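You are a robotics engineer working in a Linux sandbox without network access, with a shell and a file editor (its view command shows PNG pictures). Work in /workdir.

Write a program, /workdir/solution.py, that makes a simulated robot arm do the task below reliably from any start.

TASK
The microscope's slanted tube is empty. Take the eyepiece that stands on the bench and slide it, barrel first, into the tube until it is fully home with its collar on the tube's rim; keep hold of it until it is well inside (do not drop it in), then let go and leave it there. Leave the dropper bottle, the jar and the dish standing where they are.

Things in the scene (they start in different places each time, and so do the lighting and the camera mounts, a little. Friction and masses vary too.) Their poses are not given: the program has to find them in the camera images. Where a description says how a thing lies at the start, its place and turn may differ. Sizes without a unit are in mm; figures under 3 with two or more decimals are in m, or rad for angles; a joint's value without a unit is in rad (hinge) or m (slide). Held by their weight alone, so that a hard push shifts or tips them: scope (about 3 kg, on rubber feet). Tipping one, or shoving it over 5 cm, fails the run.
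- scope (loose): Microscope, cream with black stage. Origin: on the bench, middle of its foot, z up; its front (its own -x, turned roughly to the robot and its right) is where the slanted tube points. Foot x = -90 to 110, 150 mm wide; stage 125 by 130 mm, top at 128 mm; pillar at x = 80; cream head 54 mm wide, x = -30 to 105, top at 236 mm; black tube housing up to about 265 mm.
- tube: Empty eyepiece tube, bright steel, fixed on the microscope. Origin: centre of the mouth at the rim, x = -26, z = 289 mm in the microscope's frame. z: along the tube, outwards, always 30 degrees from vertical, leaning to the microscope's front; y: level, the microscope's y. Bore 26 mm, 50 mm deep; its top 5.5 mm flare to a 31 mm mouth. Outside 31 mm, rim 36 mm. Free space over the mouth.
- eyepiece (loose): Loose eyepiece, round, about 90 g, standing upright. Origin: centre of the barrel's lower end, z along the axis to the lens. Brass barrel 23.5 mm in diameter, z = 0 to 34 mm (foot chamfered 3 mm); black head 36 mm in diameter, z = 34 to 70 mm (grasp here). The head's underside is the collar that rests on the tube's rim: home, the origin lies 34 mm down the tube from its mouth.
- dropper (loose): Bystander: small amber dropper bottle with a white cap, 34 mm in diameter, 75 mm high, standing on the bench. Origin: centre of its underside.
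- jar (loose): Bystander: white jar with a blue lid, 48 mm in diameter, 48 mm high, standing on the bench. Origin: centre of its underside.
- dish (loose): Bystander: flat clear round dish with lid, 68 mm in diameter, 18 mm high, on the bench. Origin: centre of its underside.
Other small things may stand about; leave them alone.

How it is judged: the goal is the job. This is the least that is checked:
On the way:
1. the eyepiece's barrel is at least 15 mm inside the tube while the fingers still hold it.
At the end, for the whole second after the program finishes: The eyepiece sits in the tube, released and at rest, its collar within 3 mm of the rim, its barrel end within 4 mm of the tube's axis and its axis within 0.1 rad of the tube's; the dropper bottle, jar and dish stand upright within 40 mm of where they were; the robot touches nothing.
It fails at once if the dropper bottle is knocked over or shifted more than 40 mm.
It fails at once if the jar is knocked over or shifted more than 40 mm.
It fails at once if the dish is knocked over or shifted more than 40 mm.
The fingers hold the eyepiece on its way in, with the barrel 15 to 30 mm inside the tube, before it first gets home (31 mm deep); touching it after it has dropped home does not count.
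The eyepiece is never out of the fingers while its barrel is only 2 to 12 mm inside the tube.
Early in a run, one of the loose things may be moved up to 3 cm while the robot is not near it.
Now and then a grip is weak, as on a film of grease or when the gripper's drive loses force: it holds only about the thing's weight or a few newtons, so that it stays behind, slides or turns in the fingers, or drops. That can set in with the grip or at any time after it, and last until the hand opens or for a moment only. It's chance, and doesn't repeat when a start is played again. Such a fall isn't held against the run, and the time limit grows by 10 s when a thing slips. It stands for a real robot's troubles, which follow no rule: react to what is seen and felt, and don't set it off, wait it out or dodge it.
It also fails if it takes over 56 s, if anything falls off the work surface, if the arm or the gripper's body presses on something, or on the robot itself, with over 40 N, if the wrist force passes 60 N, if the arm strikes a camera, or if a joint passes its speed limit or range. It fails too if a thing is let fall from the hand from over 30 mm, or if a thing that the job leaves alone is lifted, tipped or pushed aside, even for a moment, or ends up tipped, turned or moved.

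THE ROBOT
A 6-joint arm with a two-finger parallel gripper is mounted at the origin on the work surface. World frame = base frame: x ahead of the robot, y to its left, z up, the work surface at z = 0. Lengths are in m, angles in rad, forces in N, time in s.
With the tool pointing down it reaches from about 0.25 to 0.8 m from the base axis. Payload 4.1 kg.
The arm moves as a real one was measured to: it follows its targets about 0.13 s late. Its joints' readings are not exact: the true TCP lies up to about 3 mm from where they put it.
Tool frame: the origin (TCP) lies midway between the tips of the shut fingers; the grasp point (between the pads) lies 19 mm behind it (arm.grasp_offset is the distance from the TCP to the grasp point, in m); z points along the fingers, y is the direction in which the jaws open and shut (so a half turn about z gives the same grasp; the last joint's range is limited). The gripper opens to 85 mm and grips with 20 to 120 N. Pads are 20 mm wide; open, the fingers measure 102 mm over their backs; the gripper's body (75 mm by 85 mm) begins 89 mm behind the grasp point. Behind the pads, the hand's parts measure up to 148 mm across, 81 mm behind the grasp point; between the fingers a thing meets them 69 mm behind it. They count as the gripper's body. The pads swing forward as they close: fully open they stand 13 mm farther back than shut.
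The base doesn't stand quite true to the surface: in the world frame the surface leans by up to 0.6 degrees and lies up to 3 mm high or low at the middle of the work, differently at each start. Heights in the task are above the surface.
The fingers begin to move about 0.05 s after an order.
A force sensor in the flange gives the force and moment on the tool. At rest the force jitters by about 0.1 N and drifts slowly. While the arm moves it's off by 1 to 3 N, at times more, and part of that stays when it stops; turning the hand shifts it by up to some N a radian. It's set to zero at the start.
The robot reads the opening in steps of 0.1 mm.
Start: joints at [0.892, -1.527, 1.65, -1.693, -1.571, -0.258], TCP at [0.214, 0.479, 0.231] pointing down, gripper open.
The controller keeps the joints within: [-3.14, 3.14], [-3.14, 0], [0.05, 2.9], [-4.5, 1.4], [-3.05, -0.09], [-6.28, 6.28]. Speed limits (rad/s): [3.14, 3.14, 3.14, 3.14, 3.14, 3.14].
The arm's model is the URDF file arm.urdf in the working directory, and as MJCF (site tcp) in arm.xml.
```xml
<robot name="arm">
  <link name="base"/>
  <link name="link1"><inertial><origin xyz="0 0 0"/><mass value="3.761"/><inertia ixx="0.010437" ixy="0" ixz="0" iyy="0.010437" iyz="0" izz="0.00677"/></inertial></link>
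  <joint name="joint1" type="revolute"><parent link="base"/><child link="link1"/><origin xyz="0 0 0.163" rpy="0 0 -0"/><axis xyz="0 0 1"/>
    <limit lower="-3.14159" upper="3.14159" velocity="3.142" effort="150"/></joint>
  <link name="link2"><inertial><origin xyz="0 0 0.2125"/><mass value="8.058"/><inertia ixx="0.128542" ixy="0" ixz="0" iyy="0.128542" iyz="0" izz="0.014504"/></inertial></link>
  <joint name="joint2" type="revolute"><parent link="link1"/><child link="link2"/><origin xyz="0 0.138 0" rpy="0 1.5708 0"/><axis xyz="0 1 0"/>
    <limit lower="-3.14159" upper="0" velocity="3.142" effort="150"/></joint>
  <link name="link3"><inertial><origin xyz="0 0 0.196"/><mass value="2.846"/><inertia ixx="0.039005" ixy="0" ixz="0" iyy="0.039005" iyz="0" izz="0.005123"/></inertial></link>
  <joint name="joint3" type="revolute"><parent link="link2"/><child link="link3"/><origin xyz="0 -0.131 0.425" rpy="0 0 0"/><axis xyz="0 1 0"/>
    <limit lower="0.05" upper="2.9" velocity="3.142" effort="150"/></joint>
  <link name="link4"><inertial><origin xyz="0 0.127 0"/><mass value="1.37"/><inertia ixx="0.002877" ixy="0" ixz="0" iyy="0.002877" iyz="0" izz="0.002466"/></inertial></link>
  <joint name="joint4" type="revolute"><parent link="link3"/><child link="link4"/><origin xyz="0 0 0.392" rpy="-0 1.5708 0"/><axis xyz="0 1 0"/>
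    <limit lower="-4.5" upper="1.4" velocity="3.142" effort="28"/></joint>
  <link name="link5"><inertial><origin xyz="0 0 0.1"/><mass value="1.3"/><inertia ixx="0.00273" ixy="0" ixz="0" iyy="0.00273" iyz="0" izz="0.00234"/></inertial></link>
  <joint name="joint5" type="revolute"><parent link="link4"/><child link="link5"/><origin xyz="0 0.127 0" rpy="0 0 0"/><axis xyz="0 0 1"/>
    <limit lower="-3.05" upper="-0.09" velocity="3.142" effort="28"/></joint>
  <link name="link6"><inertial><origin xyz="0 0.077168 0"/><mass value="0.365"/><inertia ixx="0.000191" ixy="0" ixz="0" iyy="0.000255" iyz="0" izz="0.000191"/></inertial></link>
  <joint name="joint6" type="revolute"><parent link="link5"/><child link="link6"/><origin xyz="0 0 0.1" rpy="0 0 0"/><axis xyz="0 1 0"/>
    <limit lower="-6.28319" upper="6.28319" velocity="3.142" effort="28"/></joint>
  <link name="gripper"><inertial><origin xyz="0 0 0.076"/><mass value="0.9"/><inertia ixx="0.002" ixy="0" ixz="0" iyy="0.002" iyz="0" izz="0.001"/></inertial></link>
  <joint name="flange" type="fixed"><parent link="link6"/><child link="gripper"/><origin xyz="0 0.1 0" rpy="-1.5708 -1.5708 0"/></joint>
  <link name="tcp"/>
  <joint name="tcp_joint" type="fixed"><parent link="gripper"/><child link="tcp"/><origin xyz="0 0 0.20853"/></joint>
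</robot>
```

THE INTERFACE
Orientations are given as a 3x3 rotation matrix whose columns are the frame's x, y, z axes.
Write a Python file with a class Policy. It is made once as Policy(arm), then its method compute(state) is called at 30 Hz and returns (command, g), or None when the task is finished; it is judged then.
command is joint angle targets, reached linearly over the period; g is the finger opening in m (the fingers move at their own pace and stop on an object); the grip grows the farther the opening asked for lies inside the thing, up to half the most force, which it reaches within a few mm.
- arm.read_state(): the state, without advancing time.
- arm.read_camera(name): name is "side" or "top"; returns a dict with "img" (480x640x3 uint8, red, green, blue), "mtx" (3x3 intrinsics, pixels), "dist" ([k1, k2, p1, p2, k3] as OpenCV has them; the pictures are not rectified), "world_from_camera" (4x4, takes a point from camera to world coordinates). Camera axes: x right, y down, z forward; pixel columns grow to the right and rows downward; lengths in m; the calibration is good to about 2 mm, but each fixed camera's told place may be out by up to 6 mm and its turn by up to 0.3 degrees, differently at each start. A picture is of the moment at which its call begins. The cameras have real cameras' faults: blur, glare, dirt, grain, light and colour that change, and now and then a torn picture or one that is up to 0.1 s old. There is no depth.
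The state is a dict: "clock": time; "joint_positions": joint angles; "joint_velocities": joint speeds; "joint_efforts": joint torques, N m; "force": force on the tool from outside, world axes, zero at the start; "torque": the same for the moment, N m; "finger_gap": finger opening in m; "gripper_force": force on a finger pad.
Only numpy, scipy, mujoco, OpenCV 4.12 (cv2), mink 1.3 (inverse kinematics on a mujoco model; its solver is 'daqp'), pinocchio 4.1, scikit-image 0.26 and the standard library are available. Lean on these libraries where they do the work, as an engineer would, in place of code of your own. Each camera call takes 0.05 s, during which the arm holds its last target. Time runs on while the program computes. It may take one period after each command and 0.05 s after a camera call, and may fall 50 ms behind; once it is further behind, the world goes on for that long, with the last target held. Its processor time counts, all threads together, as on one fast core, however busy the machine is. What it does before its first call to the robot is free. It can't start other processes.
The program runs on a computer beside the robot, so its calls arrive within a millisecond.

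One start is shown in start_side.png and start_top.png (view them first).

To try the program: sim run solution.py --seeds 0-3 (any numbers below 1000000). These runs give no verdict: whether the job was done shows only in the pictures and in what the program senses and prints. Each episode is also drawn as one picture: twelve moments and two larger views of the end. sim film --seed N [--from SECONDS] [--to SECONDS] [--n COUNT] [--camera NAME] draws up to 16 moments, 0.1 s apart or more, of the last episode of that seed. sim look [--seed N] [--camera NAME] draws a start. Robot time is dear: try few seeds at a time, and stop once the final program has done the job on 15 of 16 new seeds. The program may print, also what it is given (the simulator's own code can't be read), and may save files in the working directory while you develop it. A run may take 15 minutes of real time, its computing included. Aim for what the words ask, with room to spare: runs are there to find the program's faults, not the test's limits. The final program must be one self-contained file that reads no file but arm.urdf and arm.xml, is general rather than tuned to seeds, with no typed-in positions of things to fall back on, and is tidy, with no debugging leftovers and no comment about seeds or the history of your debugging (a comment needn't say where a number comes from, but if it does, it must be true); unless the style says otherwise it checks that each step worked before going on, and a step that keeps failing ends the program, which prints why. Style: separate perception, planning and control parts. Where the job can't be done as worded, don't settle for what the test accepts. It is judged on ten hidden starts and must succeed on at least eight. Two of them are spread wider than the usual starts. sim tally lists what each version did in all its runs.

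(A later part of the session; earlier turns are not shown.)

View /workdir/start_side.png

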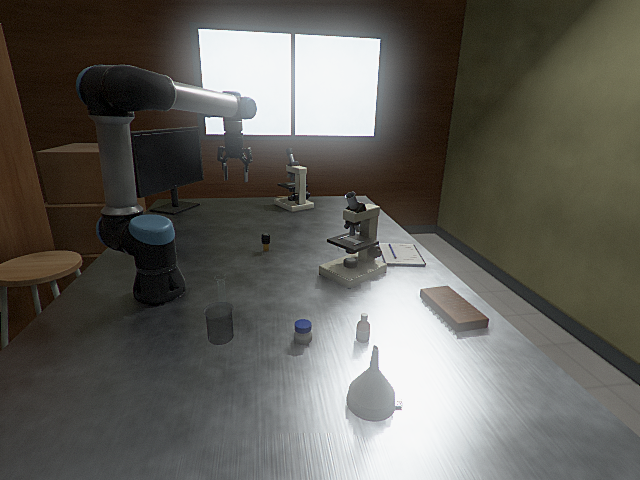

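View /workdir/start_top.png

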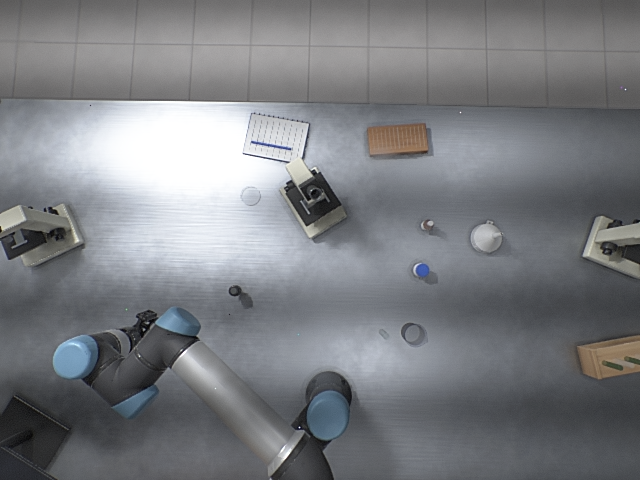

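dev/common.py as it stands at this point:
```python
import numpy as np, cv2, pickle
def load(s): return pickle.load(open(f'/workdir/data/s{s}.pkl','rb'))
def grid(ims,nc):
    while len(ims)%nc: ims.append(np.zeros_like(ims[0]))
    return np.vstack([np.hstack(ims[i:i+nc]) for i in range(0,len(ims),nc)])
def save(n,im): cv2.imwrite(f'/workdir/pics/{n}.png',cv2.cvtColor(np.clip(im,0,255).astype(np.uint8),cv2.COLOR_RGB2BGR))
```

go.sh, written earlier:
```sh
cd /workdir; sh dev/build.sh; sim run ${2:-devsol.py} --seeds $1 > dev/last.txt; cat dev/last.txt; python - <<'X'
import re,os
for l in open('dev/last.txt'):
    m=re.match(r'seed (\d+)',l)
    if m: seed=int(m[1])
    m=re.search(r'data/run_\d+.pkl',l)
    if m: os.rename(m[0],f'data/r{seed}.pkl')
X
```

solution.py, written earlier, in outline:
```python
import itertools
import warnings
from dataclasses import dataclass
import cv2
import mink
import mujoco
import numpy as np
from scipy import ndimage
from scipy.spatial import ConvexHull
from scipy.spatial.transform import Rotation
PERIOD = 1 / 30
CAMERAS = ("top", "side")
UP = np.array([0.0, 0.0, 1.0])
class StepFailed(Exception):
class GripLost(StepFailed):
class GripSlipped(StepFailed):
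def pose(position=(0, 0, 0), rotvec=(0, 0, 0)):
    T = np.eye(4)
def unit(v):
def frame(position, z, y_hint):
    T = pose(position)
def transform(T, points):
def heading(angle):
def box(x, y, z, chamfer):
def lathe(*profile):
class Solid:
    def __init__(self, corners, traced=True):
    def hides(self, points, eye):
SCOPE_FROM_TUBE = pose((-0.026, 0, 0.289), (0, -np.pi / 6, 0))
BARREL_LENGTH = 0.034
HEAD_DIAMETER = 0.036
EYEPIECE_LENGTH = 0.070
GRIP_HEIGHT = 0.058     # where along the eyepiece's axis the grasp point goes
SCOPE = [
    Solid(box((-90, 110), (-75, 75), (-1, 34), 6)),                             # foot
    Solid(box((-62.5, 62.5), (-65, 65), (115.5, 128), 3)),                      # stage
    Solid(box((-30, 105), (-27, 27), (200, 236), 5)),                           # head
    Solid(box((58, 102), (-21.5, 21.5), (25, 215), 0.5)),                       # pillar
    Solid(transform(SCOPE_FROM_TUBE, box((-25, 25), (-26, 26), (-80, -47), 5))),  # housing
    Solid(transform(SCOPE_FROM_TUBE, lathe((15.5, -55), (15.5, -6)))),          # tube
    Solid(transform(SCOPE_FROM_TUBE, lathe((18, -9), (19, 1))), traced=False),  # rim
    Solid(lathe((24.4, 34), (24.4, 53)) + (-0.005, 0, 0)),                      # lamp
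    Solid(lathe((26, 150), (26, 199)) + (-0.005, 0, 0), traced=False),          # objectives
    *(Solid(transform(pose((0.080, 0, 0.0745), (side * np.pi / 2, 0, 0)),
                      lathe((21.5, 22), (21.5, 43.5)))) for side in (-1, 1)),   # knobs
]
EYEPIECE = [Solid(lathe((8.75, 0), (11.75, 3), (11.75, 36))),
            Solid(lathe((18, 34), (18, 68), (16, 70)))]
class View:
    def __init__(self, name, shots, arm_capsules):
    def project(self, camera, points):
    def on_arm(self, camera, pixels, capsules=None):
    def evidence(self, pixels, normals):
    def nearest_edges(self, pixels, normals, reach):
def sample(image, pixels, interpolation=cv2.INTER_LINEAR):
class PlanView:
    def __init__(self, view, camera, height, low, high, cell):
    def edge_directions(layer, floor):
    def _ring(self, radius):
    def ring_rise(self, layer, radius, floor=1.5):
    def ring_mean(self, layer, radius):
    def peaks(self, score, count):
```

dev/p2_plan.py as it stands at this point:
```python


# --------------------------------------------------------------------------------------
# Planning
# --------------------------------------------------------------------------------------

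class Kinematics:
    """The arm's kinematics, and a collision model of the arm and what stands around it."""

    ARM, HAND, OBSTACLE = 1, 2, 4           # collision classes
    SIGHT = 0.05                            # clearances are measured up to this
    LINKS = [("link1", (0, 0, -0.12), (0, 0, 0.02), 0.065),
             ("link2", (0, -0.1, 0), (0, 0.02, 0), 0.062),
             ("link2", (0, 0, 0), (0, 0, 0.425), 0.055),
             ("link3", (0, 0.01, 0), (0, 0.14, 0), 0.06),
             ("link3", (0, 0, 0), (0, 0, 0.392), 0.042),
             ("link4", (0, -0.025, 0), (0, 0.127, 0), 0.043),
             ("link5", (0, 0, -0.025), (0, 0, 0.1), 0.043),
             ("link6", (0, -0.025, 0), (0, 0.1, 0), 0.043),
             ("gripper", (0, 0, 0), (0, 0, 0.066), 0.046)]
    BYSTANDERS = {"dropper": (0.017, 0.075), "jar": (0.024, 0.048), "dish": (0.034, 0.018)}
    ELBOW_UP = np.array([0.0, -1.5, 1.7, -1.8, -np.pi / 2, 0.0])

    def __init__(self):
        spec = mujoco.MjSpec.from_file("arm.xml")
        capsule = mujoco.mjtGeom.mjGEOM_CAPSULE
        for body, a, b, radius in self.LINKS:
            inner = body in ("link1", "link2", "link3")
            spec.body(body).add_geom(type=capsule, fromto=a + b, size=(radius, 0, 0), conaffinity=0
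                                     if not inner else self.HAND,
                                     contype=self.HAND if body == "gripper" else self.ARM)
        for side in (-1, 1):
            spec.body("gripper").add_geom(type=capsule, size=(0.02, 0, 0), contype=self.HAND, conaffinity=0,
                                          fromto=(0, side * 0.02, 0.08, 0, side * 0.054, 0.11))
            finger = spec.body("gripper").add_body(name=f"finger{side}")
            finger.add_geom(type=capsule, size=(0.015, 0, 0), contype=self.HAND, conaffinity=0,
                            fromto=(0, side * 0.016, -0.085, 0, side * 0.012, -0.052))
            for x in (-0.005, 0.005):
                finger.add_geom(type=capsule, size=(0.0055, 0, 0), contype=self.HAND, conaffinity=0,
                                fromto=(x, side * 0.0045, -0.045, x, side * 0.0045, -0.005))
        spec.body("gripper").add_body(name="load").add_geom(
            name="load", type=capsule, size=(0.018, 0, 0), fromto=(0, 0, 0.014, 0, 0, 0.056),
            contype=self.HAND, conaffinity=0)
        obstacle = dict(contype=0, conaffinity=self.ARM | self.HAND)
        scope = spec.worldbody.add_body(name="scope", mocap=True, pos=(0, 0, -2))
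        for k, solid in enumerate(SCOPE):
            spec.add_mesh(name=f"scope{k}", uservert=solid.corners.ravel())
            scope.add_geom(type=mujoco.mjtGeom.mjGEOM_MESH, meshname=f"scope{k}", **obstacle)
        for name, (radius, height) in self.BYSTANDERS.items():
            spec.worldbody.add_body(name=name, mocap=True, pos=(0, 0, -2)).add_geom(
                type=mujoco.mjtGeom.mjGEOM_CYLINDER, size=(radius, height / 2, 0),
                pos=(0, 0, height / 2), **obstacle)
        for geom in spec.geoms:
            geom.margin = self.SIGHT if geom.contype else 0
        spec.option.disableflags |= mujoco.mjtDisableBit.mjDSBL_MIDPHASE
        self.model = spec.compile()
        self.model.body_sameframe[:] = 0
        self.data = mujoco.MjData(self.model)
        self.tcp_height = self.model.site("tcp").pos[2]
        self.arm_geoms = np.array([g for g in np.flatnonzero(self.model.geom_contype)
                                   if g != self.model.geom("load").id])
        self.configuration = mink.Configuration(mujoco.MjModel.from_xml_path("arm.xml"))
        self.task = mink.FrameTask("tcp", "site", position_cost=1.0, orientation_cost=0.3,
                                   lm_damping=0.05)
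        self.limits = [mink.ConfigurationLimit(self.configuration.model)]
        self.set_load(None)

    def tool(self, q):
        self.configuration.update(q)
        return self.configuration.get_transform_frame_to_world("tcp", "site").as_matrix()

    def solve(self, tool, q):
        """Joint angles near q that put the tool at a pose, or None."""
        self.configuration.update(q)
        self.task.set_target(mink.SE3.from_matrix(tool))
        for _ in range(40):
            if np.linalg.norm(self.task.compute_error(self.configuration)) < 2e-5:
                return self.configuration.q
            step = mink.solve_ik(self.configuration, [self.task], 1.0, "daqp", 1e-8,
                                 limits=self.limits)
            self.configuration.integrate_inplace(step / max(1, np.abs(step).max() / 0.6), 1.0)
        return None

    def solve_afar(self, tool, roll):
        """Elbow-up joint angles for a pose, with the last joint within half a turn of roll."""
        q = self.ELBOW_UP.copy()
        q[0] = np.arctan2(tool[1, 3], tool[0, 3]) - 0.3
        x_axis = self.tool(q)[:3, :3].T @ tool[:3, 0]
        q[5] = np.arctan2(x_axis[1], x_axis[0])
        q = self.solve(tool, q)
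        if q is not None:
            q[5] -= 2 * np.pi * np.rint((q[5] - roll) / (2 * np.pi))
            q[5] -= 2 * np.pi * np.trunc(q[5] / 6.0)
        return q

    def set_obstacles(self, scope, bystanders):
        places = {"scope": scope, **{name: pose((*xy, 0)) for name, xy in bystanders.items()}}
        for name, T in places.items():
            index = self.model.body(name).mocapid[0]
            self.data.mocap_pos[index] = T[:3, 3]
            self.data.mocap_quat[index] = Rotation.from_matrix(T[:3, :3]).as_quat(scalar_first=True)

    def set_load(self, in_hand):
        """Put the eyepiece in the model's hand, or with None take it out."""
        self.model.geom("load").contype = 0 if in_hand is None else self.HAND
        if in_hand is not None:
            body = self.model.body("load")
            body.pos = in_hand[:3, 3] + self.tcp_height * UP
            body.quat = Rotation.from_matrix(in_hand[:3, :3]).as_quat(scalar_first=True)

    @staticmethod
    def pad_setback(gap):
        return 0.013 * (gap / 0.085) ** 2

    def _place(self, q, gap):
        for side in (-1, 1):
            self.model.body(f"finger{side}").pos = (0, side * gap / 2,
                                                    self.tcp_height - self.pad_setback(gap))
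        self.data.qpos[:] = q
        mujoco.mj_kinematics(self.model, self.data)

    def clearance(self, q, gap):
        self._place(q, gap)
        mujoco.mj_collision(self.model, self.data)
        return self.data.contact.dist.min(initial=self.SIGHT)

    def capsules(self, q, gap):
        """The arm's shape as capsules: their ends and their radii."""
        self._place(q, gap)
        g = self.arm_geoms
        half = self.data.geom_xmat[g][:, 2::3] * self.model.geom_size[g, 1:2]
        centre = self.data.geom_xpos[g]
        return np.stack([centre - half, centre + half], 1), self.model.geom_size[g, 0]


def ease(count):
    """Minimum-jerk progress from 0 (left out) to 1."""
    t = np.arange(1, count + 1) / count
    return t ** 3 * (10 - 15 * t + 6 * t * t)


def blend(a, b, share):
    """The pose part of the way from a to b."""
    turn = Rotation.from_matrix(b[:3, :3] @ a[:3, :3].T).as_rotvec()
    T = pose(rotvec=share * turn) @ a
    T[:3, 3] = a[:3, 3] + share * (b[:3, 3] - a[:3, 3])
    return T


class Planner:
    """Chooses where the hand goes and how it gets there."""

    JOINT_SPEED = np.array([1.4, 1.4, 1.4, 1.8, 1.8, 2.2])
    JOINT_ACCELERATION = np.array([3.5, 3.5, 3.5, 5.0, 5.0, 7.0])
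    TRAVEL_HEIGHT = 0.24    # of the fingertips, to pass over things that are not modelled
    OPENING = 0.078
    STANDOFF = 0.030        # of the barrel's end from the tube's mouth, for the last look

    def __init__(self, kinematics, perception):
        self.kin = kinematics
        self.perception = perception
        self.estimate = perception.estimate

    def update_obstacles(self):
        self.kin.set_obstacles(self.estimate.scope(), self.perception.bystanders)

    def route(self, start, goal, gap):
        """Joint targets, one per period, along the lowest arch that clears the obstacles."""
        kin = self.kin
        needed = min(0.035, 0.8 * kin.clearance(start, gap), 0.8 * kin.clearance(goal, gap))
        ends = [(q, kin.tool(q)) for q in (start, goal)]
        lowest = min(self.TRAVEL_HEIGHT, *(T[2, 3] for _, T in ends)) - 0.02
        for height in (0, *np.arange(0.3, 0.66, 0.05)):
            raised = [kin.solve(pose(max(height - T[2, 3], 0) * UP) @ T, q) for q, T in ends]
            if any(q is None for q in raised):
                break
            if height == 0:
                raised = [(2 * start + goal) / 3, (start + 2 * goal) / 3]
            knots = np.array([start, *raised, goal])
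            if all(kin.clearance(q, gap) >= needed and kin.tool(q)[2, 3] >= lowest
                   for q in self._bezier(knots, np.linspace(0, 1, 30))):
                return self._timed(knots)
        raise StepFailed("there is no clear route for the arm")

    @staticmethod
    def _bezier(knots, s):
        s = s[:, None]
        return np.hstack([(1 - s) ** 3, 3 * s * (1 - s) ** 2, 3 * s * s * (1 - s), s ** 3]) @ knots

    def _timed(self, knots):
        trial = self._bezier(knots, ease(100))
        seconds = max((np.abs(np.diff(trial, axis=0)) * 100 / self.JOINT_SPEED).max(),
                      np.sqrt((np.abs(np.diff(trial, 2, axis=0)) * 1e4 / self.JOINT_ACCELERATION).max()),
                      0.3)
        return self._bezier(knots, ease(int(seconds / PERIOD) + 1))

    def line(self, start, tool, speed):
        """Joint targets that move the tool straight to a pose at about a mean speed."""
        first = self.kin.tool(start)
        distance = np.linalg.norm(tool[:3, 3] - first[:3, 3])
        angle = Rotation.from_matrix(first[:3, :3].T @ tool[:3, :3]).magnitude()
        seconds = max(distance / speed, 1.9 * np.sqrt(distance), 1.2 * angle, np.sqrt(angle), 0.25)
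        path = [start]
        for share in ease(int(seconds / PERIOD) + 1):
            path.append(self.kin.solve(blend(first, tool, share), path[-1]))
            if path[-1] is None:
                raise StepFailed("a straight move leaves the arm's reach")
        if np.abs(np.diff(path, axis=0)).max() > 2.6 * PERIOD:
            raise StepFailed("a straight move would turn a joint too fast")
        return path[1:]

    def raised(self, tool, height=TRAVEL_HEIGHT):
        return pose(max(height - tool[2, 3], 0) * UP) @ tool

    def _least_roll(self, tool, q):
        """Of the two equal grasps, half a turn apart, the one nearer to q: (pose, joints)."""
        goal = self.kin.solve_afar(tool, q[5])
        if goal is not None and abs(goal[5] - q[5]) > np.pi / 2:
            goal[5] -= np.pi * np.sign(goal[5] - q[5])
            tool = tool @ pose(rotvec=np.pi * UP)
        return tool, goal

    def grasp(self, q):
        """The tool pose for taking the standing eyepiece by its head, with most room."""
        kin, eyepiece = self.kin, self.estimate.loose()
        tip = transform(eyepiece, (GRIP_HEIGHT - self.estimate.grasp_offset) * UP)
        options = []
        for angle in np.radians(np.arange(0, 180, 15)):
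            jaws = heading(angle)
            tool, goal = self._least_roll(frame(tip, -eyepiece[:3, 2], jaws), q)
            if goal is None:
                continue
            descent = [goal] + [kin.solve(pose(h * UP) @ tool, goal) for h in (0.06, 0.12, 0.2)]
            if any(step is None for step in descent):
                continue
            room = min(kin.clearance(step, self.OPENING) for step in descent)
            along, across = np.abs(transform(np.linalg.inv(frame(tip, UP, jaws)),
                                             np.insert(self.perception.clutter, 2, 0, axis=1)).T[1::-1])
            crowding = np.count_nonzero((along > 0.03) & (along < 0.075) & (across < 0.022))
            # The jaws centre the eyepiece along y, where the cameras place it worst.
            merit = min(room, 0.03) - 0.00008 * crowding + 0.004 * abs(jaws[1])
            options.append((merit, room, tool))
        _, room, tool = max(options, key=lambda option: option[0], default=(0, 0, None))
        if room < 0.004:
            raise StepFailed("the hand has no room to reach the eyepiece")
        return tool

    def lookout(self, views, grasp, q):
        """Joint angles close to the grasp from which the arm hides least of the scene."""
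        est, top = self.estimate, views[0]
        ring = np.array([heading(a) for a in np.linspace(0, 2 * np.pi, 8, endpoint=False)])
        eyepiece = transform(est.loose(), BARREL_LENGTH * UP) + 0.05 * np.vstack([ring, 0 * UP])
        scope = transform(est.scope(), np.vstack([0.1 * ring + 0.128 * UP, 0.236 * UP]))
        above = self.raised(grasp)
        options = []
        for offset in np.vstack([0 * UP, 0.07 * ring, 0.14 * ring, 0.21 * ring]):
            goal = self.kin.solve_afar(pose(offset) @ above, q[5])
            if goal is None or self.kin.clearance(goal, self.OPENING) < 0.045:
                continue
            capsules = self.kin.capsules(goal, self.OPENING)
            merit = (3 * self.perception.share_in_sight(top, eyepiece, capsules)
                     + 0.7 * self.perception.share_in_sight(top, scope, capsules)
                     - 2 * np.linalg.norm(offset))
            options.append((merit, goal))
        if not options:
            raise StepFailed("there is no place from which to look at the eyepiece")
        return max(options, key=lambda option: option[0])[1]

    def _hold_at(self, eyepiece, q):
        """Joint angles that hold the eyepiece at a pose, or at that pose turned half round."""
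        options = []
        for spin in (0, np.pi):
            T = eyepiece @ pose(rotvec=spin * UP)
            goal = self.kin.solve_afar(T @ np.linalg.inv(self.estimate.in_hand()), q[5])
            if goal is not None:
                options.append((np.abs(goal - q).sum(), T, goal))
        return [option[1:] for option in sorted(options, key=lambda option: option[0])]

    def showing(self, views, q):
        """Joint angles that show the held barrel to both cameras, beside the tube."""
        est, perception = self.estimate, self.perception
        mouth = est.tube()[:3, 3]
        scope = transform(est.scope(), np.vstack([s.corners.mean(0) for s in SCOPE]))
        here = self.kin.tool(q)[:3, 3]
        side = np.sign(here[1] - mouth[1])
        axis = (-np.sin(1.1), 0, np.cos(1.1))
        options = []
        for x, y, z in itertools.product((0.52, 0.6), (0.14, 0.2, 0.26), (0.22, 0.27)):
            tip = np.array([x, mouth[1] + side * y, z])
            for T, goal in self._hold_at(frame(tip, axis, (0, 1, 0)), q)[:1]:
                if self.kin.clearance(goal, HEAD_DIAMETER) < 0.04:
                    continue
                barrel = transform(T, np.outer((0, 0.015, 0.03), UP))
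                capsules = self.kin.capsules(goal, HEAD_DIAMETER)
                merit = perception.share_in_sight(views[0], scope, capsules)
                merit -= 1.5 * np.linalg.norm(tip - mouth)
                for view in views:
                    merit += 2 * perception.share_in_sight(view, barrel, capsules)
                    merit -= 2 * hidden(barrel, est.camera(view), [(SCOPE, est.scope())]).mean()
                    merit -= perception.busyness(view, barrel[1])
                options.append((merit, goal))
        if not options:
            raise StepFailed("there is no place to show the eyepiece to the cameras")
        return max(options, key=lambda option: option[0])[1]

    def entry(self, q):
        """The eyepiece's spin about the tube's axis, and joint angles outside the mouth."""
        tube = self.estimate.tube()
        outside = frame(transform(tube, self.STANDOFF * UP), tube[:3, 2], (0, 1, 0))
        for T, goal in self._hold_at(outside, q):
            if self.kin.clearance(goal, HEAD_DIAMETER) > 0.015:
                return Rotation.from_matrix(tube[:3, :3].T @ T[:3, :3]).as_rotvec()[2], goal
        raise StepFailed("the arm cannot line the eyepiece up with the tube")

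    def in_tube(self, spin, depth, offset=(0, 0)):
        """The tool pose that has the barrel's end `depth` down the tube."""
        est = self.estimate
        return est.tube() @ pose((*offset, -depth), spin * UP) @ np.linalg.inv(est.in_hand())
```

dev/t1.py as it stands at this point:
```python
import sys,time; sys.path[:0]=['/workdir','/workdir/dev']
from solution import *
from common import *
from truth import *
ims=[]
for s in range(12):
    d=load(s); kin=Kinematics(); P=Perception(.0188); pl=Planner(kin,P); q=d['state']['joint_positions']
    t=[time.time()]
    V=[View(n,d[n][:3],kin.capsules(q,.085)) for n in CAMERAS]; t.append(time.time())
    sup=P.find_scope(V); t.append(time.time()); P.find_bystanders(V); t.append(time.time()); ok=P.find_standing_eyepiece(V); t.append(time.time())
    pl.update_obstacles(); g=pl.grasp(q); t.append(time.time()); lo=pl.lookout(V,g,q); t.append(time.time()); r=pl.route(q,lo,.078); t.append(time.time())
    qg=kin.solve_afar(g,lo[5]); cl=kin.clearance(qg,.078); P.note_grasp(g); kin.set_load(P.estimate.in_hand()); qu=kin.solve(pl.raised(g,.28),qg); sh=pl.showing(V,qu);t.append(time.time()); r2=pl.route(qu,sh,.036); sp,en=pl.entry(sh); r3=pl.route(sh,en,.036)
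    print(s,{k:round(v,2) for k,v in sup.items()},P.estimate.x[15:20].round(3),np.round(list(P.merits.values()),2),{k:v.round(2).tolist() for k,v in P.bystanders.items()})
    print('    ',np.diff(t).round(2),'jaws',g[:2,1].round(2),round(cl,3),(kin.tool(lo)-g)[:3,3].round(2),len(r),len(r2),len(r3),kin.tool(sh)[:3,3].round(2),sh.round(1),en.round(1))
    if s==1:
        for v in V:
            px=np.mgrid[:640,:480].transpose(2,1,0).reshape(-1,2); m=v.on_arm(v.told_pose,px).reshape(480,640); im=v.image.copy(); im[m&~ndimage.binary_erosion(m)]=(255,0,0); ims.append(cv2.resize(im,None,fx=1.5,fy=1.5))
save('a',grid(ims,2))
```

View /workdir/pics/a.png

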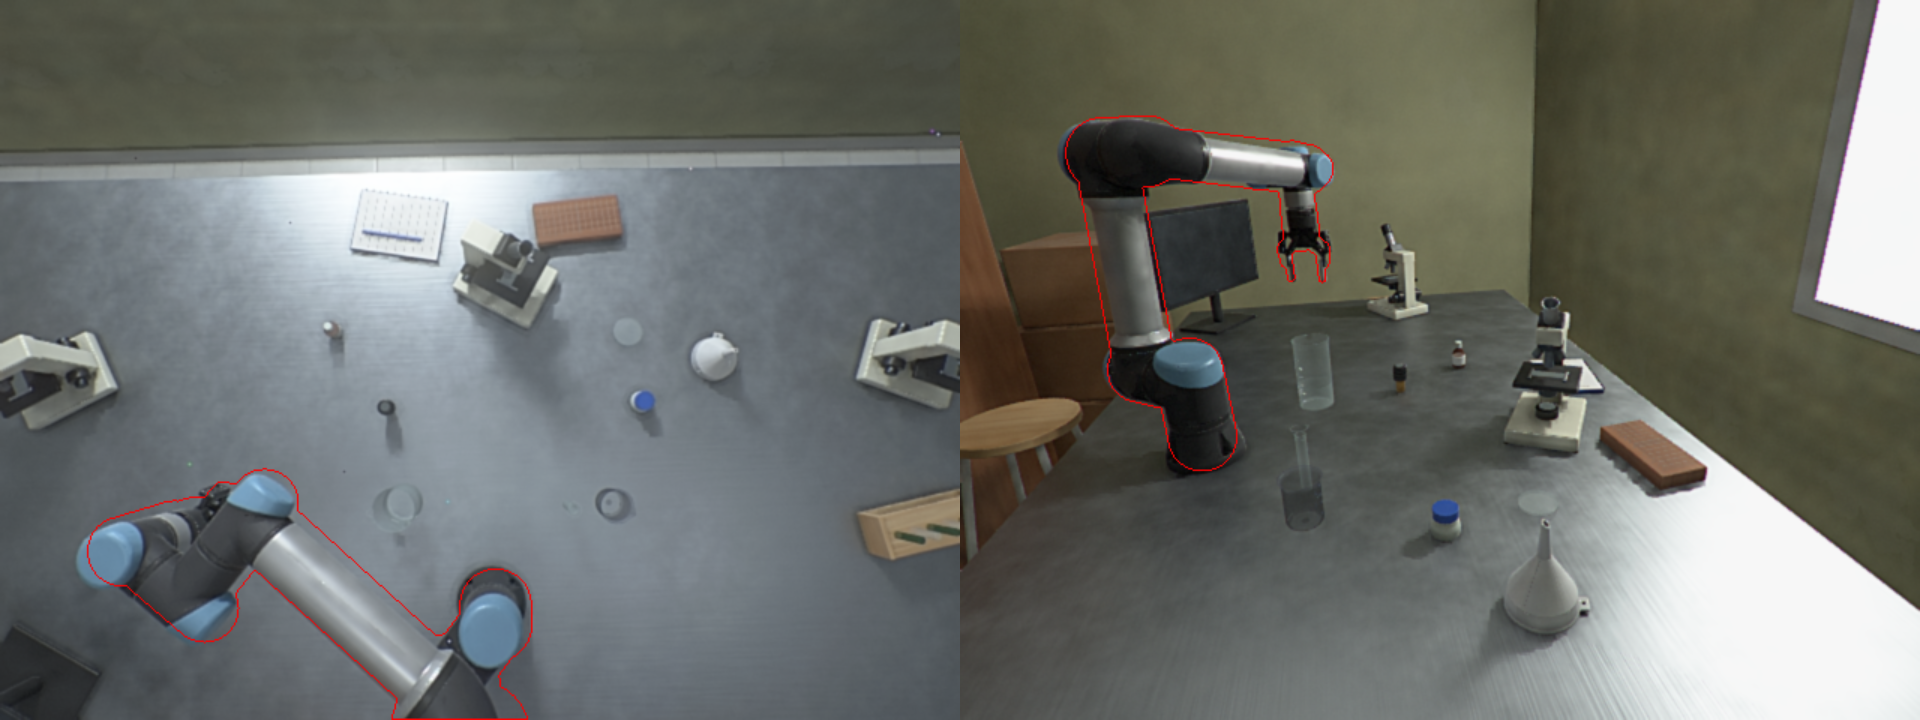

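```bash
cd /workdir; sed -i 's/("link5", (0, 0, -0.025), (0, 0, 0.1), 0.043)/("link5", (0, 0, -0.025), (0, 0, 0.12), 0.045)/' dev/p2_plan.py; time sh dev/go.sh 0,2 || sh dev/go.sh 0-1
```

```text
seed 0: ran (22.17 s, 1.11 s of it while the program computed)
  peaks (forces smoothed over 0.04 s; joint_speed as a share of its limit): {'wrist_N': 18.52, 'joint_speed': 0.66}
  printed:
      0.1 s: {'top': 0.7016035879185161, 'side': 0.6321560039532008} scope [ 0.5826 -0.0307  0.3142] eye [0.5319 0.3418] [1.61 0.68 0.28 0.77 0.54] {'dropper': [0.652, -0.328], 'jar': [0.42, -0.24], 'dish': [0.528, -0.504]}
      2.4 s: {'top': 0.6381886785168558, 'side': 0.5943868435879817} scope [ 0.5826 -0.0308  0.3147] eye [0.5318 0.3419] [1.6  0.75 0.43 0.02 0.03] {'dropper': [0.652, -0.33], 'jar': [0.42, -0.242], 'dish': [0.532, -0.506]}
      7.4 s: gripped 0.032487 60.14371980421288
     10.9 s: grip {'top': 0.40340957183502946, 'side': 0.6517818098885328} [np.float64(0.5091442501036345)] [ -4.    0.3   0.9 -13.2]
     10.9 s: {'top': 0.6884350419906907, 'side': 0.6292654967177459} scope [ 0.5822 -0.0299  0.3151] [-0.9 -0.7 -4.3 -2.3  1.1  0.1  1.2  0.6  2.9 -0.2  1.8 -2.4  0.4  4.6
     -0.6]
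     13.4 s: grip {'side': 0.443643467700397} [np.float64(0.4331009673977436)] [ -2.8   0.4   0.4 -29.8]
     13.4 s: rel [ 0.0001 -0.0003  0.0294]
     18.4 s: depth 0.0358414509488121 offset [2.51929966e-05 2.11622334e-04]
    data/run_1799219732654139097.pkl
seed 2: ran (21.84 s, 1.07 s of it while the program computed)
  peaks (forces smoothed over 0.04 s; joint_speed as a share of its limit): {'wrist_N': 16.09, 'joint_speed': 0.55}
  printed:
      0.1 s: {'top': 0.687973545133268, 'side': 0.702462587321048} scope [0.635  0.0613 0.3758] eye [ 0.4128 -0.2214] [2.08 1.16 0.96 0.99 0.28] {'dropper': [0.6, 0.36], 'jar': [0.654, -0.308], 'dish': [0.538, -0.504]}
      3.7 s: {'top': 0.6717670790456349, 'side': 0.6566642903771385} scope [0.6438 0.0887 0.3758] eye [ 0.412 -0.222] [2.08 0.64 0.3  0.59 0.73] {'dropper': [0.598, 0.36], 'jar': [0.654, -0.308], 'dish': [0.538, -0.504]}
      8.1 s: gripped 0.032249 59.35252286988543
     11.1 s: grip {'top': 0.6617265607544847, 'side': 0.8487387002555118} [np.float64(0.7409314955858354)] [-1.1  0.3  3.1 -5. ]
     11.1 s: {'top': 0.6724694020615153, 'side': 0.6590434442736801} scope [0.6429 0.0896 0.3766] [-0.9  2.4 -2.8 -1.1  0.2 -1.8 -0.  -0.5 -0.9 -1.6  0.9  2.  -0.2  4.5
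     -4.4]
     13.1 s: grip {'side': 0.4642776945544853} [np.float64(0.45039455238920806)] [-0.7  0.2  1.8 -7.4]
     13.1 s: rel [ 0.0008 -0.0004  0.0304]
     18.0 s: depth 0.034907666819730884 offset [-0.00016068 -0.00017023]
    data/run_1799219730265256558.pkl
seed 0 drawn, picture: /workdir/pics/film_14_0.png
seed 2 drawn, picture: /workdir/pics/film_14_2.png
2 run

real	0m33.811s
user	0m0.050s
sys	0m0.012s
```

View /workdir/pics/film_14_0.png

```bash
cd /workdir; cat > dev/plot.py <<'E'
import sys; sys.path[:0]=['/workdir','/workdir/dev']
from solution import *
from common import *
def plot(t,Y,names,W=1600,H=230):
    im=np.full((H,W,3),255,np.uint8); Y=np.array(Y); lo,hi=Y.min(),Y.max()+1e-9
    X=((t-t[0])/(t[-1]-t[0])*(W-70)+60).astype(int); f=lambda y:((hi-y)/(hi-lo)*(H-30)+10).astype(int)
    for v in np.linspace(lo,hi,6): cv2.line(im,(60,f(v)),(W,f(v)),(220,)*3); cv2.putText(im,f'{v:.2f}',(0,f(v)+4),0,.4,(0,0,0))
    for v in np.arange(np.ceil(t[0]),t[-1]): x=int(np.interp(v,t,X)); cv2.line(im,(x,0),(x,H),(220,)*3); cv2.putText(im,f'{v:.0f}',(x,H-3),0,.4,(0,0,0))
    for k,(y,c) in enumerate(zip(Y,[(255,0,0),(0,160,0),(0,0,255),(0,0,0)])): cv2.polylines(im,[np.c_[X,f(y)].astype(np.int32)],False,c)
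    cv2.putText(im,names,(70,20),0,.5,(0,0,0)); return im
def series(s):
    R=pickle.load(open(f'/workdir/data/r{s}.pkl','rb')); L=R['log'][:-1]; kin=Kinematics()
    g=lambda k:np.array([l[0][k] for l in L]); e=Estimate(.0188); e.x=R['x']
    T=np.array([kin.tool(q) for q in g('joint_positions')]); C=np.array([kin.tool(l[1][0]) for l in L])
    return R,L,g,e,T,C
if __name__=='__main__':
    R,L,g,e,T,C=series(sys.argv[1]); t=g('clock'); tb=e.tube()
    m=(t>=float(sys.argv[2]))&(t<=float(sys.argv[3]))
    tip=transform(np.linalg.inv(tb),(T@e.in_hand())[:,:3,3])*1000; cmd=transform(np.linalg.inv(tb),(C@e.in_hand())[:,:3,3])*1000
    F=g('force')@tb[:3,:3]
    save('a',np.vstack([plot(t,g('force').T,'force world'),plot(t,[g('finger_gap')*1000,g('gripper_force'),np.array([l[1][1] for l in L])*1000],'gap, gripforce, cmd'),plot(t,T[:,:3,3].T,'tcp'),
      plot(t[m],F[m].T,'force tube'),plot(t[m],(g('torque')@tb[:3,:3])[m].T,'torque tube'),plot(t[m],[tip[m,2],cmd[m,2]],'tip z'),plot(t[m],[*tip[m,:2].T,*cmd[m,:2].T],'tip xy')]))
    print('cpu per tick median',np.median([l[2] for l in L]))
E
python dev/plot.py 0 13.5 20
```

View /workdir/pics/a.png

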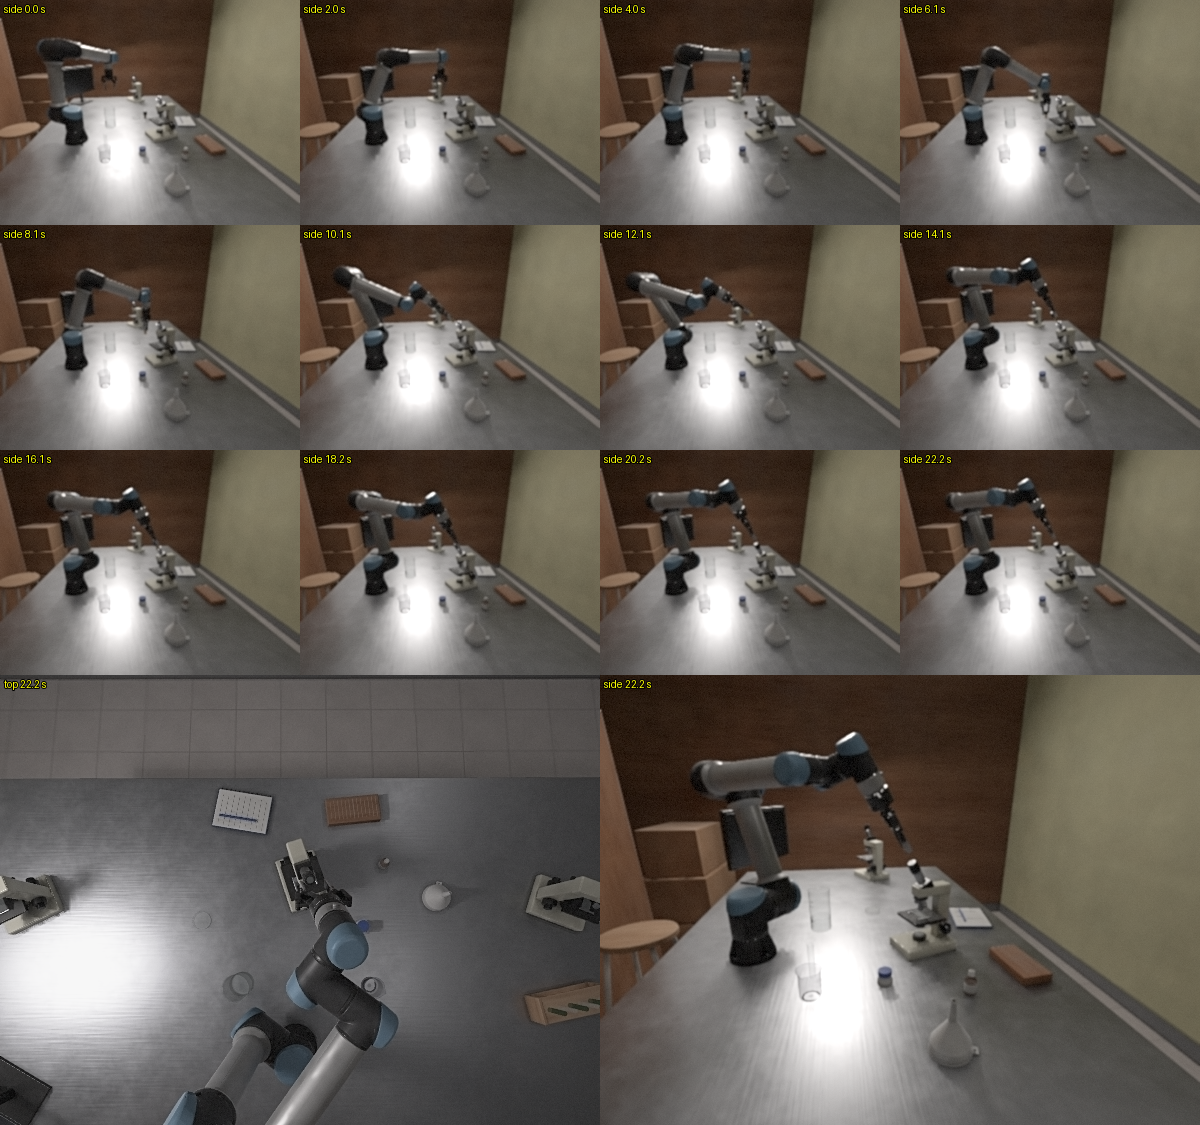

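```text
cpu per tick median 0.0
```

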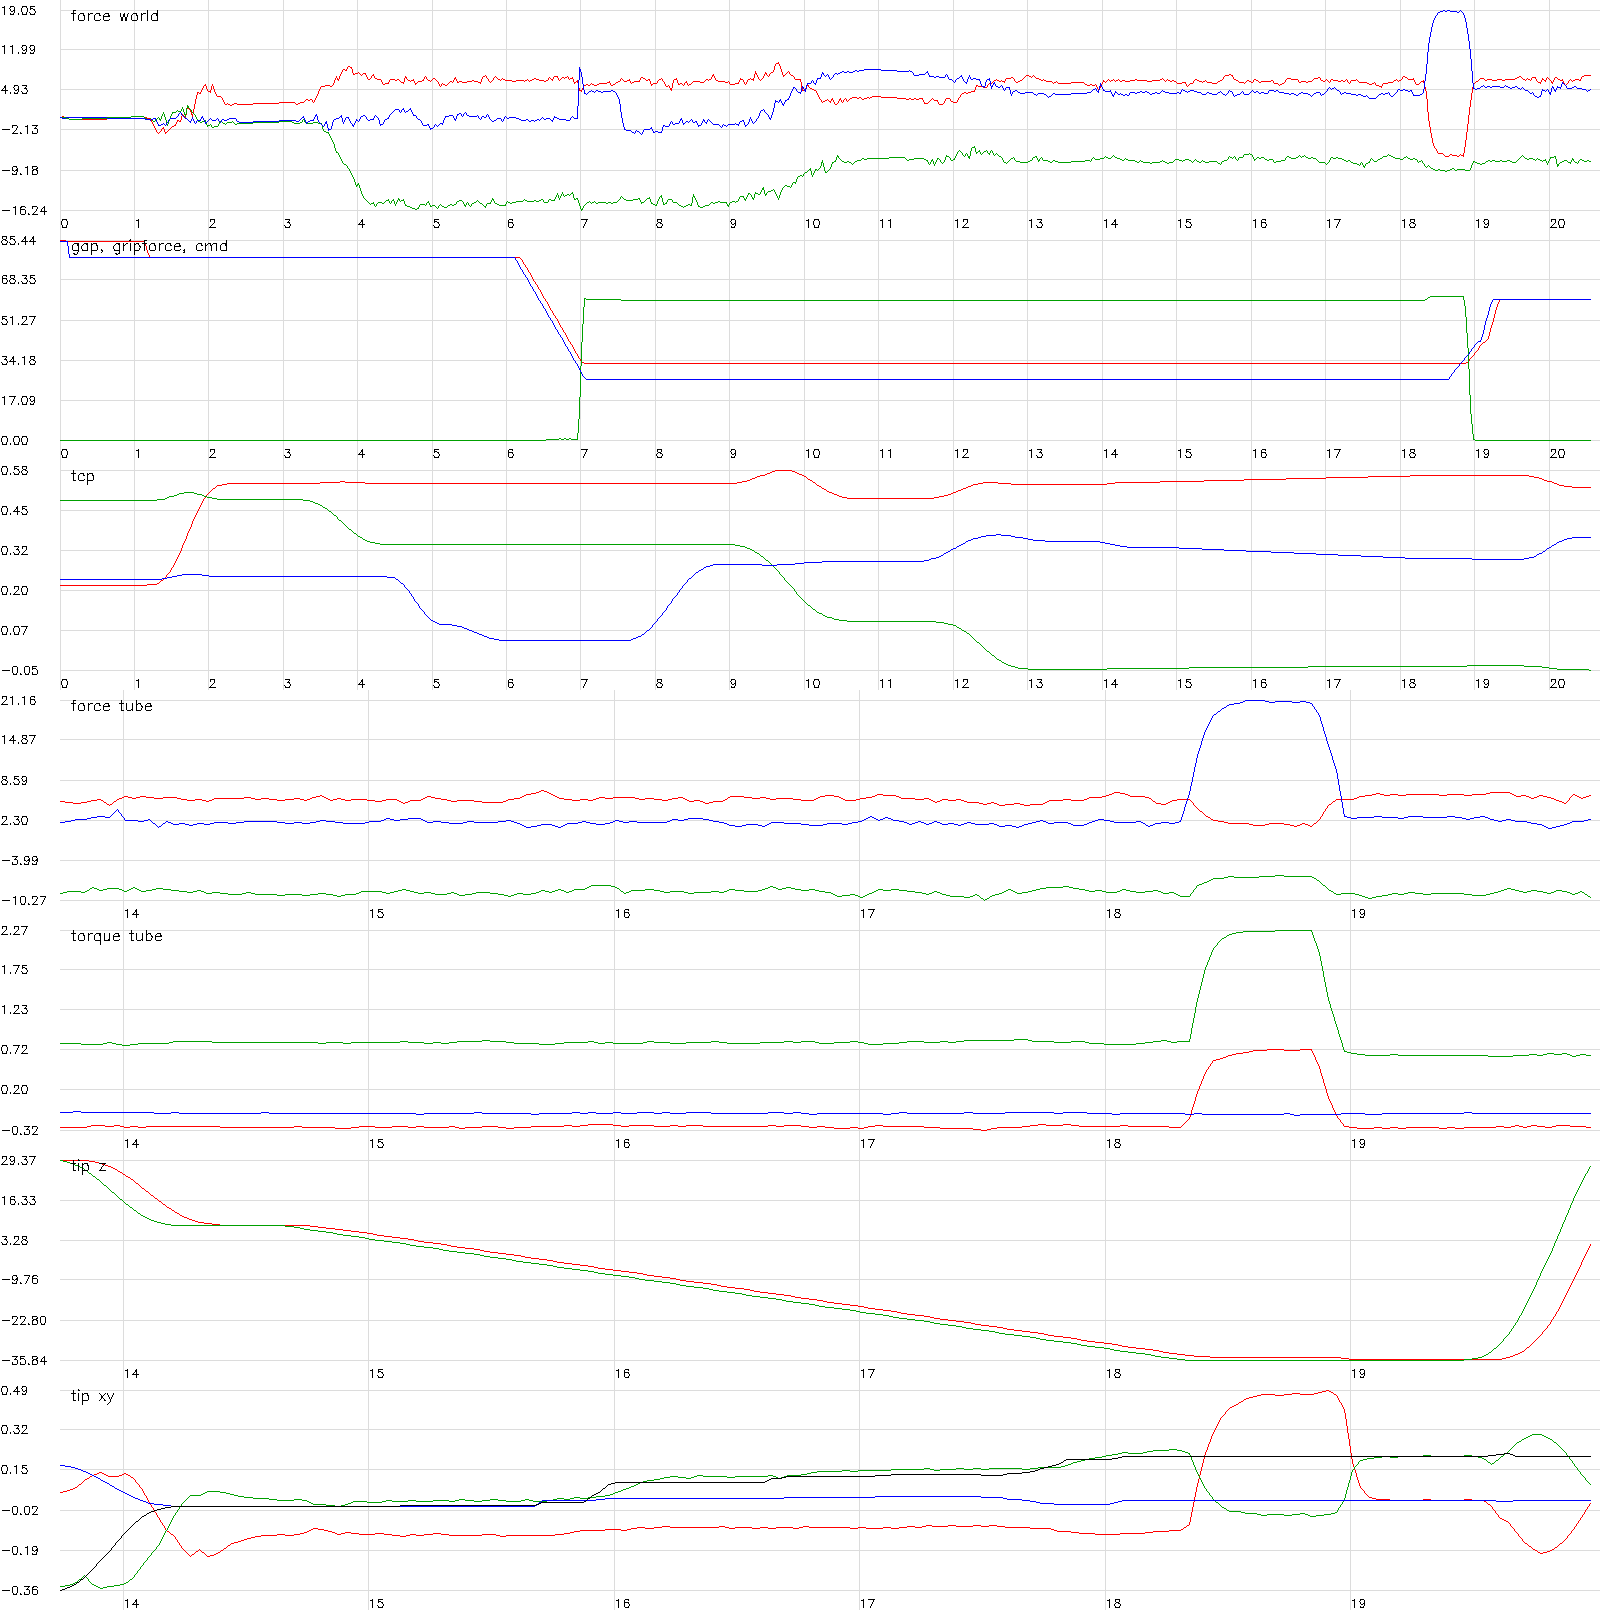

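```bash
cd /workdir; cat > dev/looks.py <<'E'
import sys; sys.path[:0]=['/workdir','/workdir/dev']
from solution import *
from common import *
kin=Kinematics()
def views_of(L): return [View(n,L[n][:3],kin.capsules(L['state']['joint_positions'],L['state']['finger_gap'])) for n in CAMERAS if L[n]]
def crop(v,raw,cam,centre,outs,r=30,Z=6):
    o=np.clip(v.project(cam,centre).astype(int)-r,0,(640-2*r,480-2*r)); im=cv2.resize(raw[o[1]:o[1]+2*r,o[0]:o[0]+2*r],None,fx=Z,fy=Z,interpolation=cv2.INTER_CUBIC)
    for O in outs:
        for p in (O.pixels-o+.5)*Z-.5: cv2.circle(im,tuple(np.rint(p).astype(int)),1,(0,255,0),-1)
    return im
if __name__=='__main__':
  ims=[]
  for s in sys.argv[1:]:
    R=pickle.load(open(f'/workdir/data/r{s}.pkl','rb')); Ls=R['looks']; row=[]
    for i,L in enumerate(Ls):
        last=i==len(Ls)-1
        if not(L['holding'] or last): continue
        e=Estimate(.0188); e.x=R['x'] if last else Ls[i+1]['x']
        T=kin.tool(L['state']['joint_positions'])@e.in_hand() if L['holding'] else e.tube()@pose(-.034*UP)
        for v in views_of(L):
            if last and v.name=='top': continue
            c=e.camera(v); im=crop(v,np.mean([f['img'] for f in L[v.name]],0),c,transform(T,.02*UP),[trace(EYEPIECE,T,v,c,[(SCOPE,e.scope())]),trace(SCOPE,e.scope(),v,c)])
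            cv2.putText(im,f"{s} {L['state']['clock']:.1f} {v.name}",(5,15),0,.5,(255,0,0)); row.append(im)
    while len(row)%5: row.append(row[0]*0)
    ims+=row
  save('a',grid(ims,5))
E
python dev/looks.py 0 2
```

View /workdir/pics/a.png

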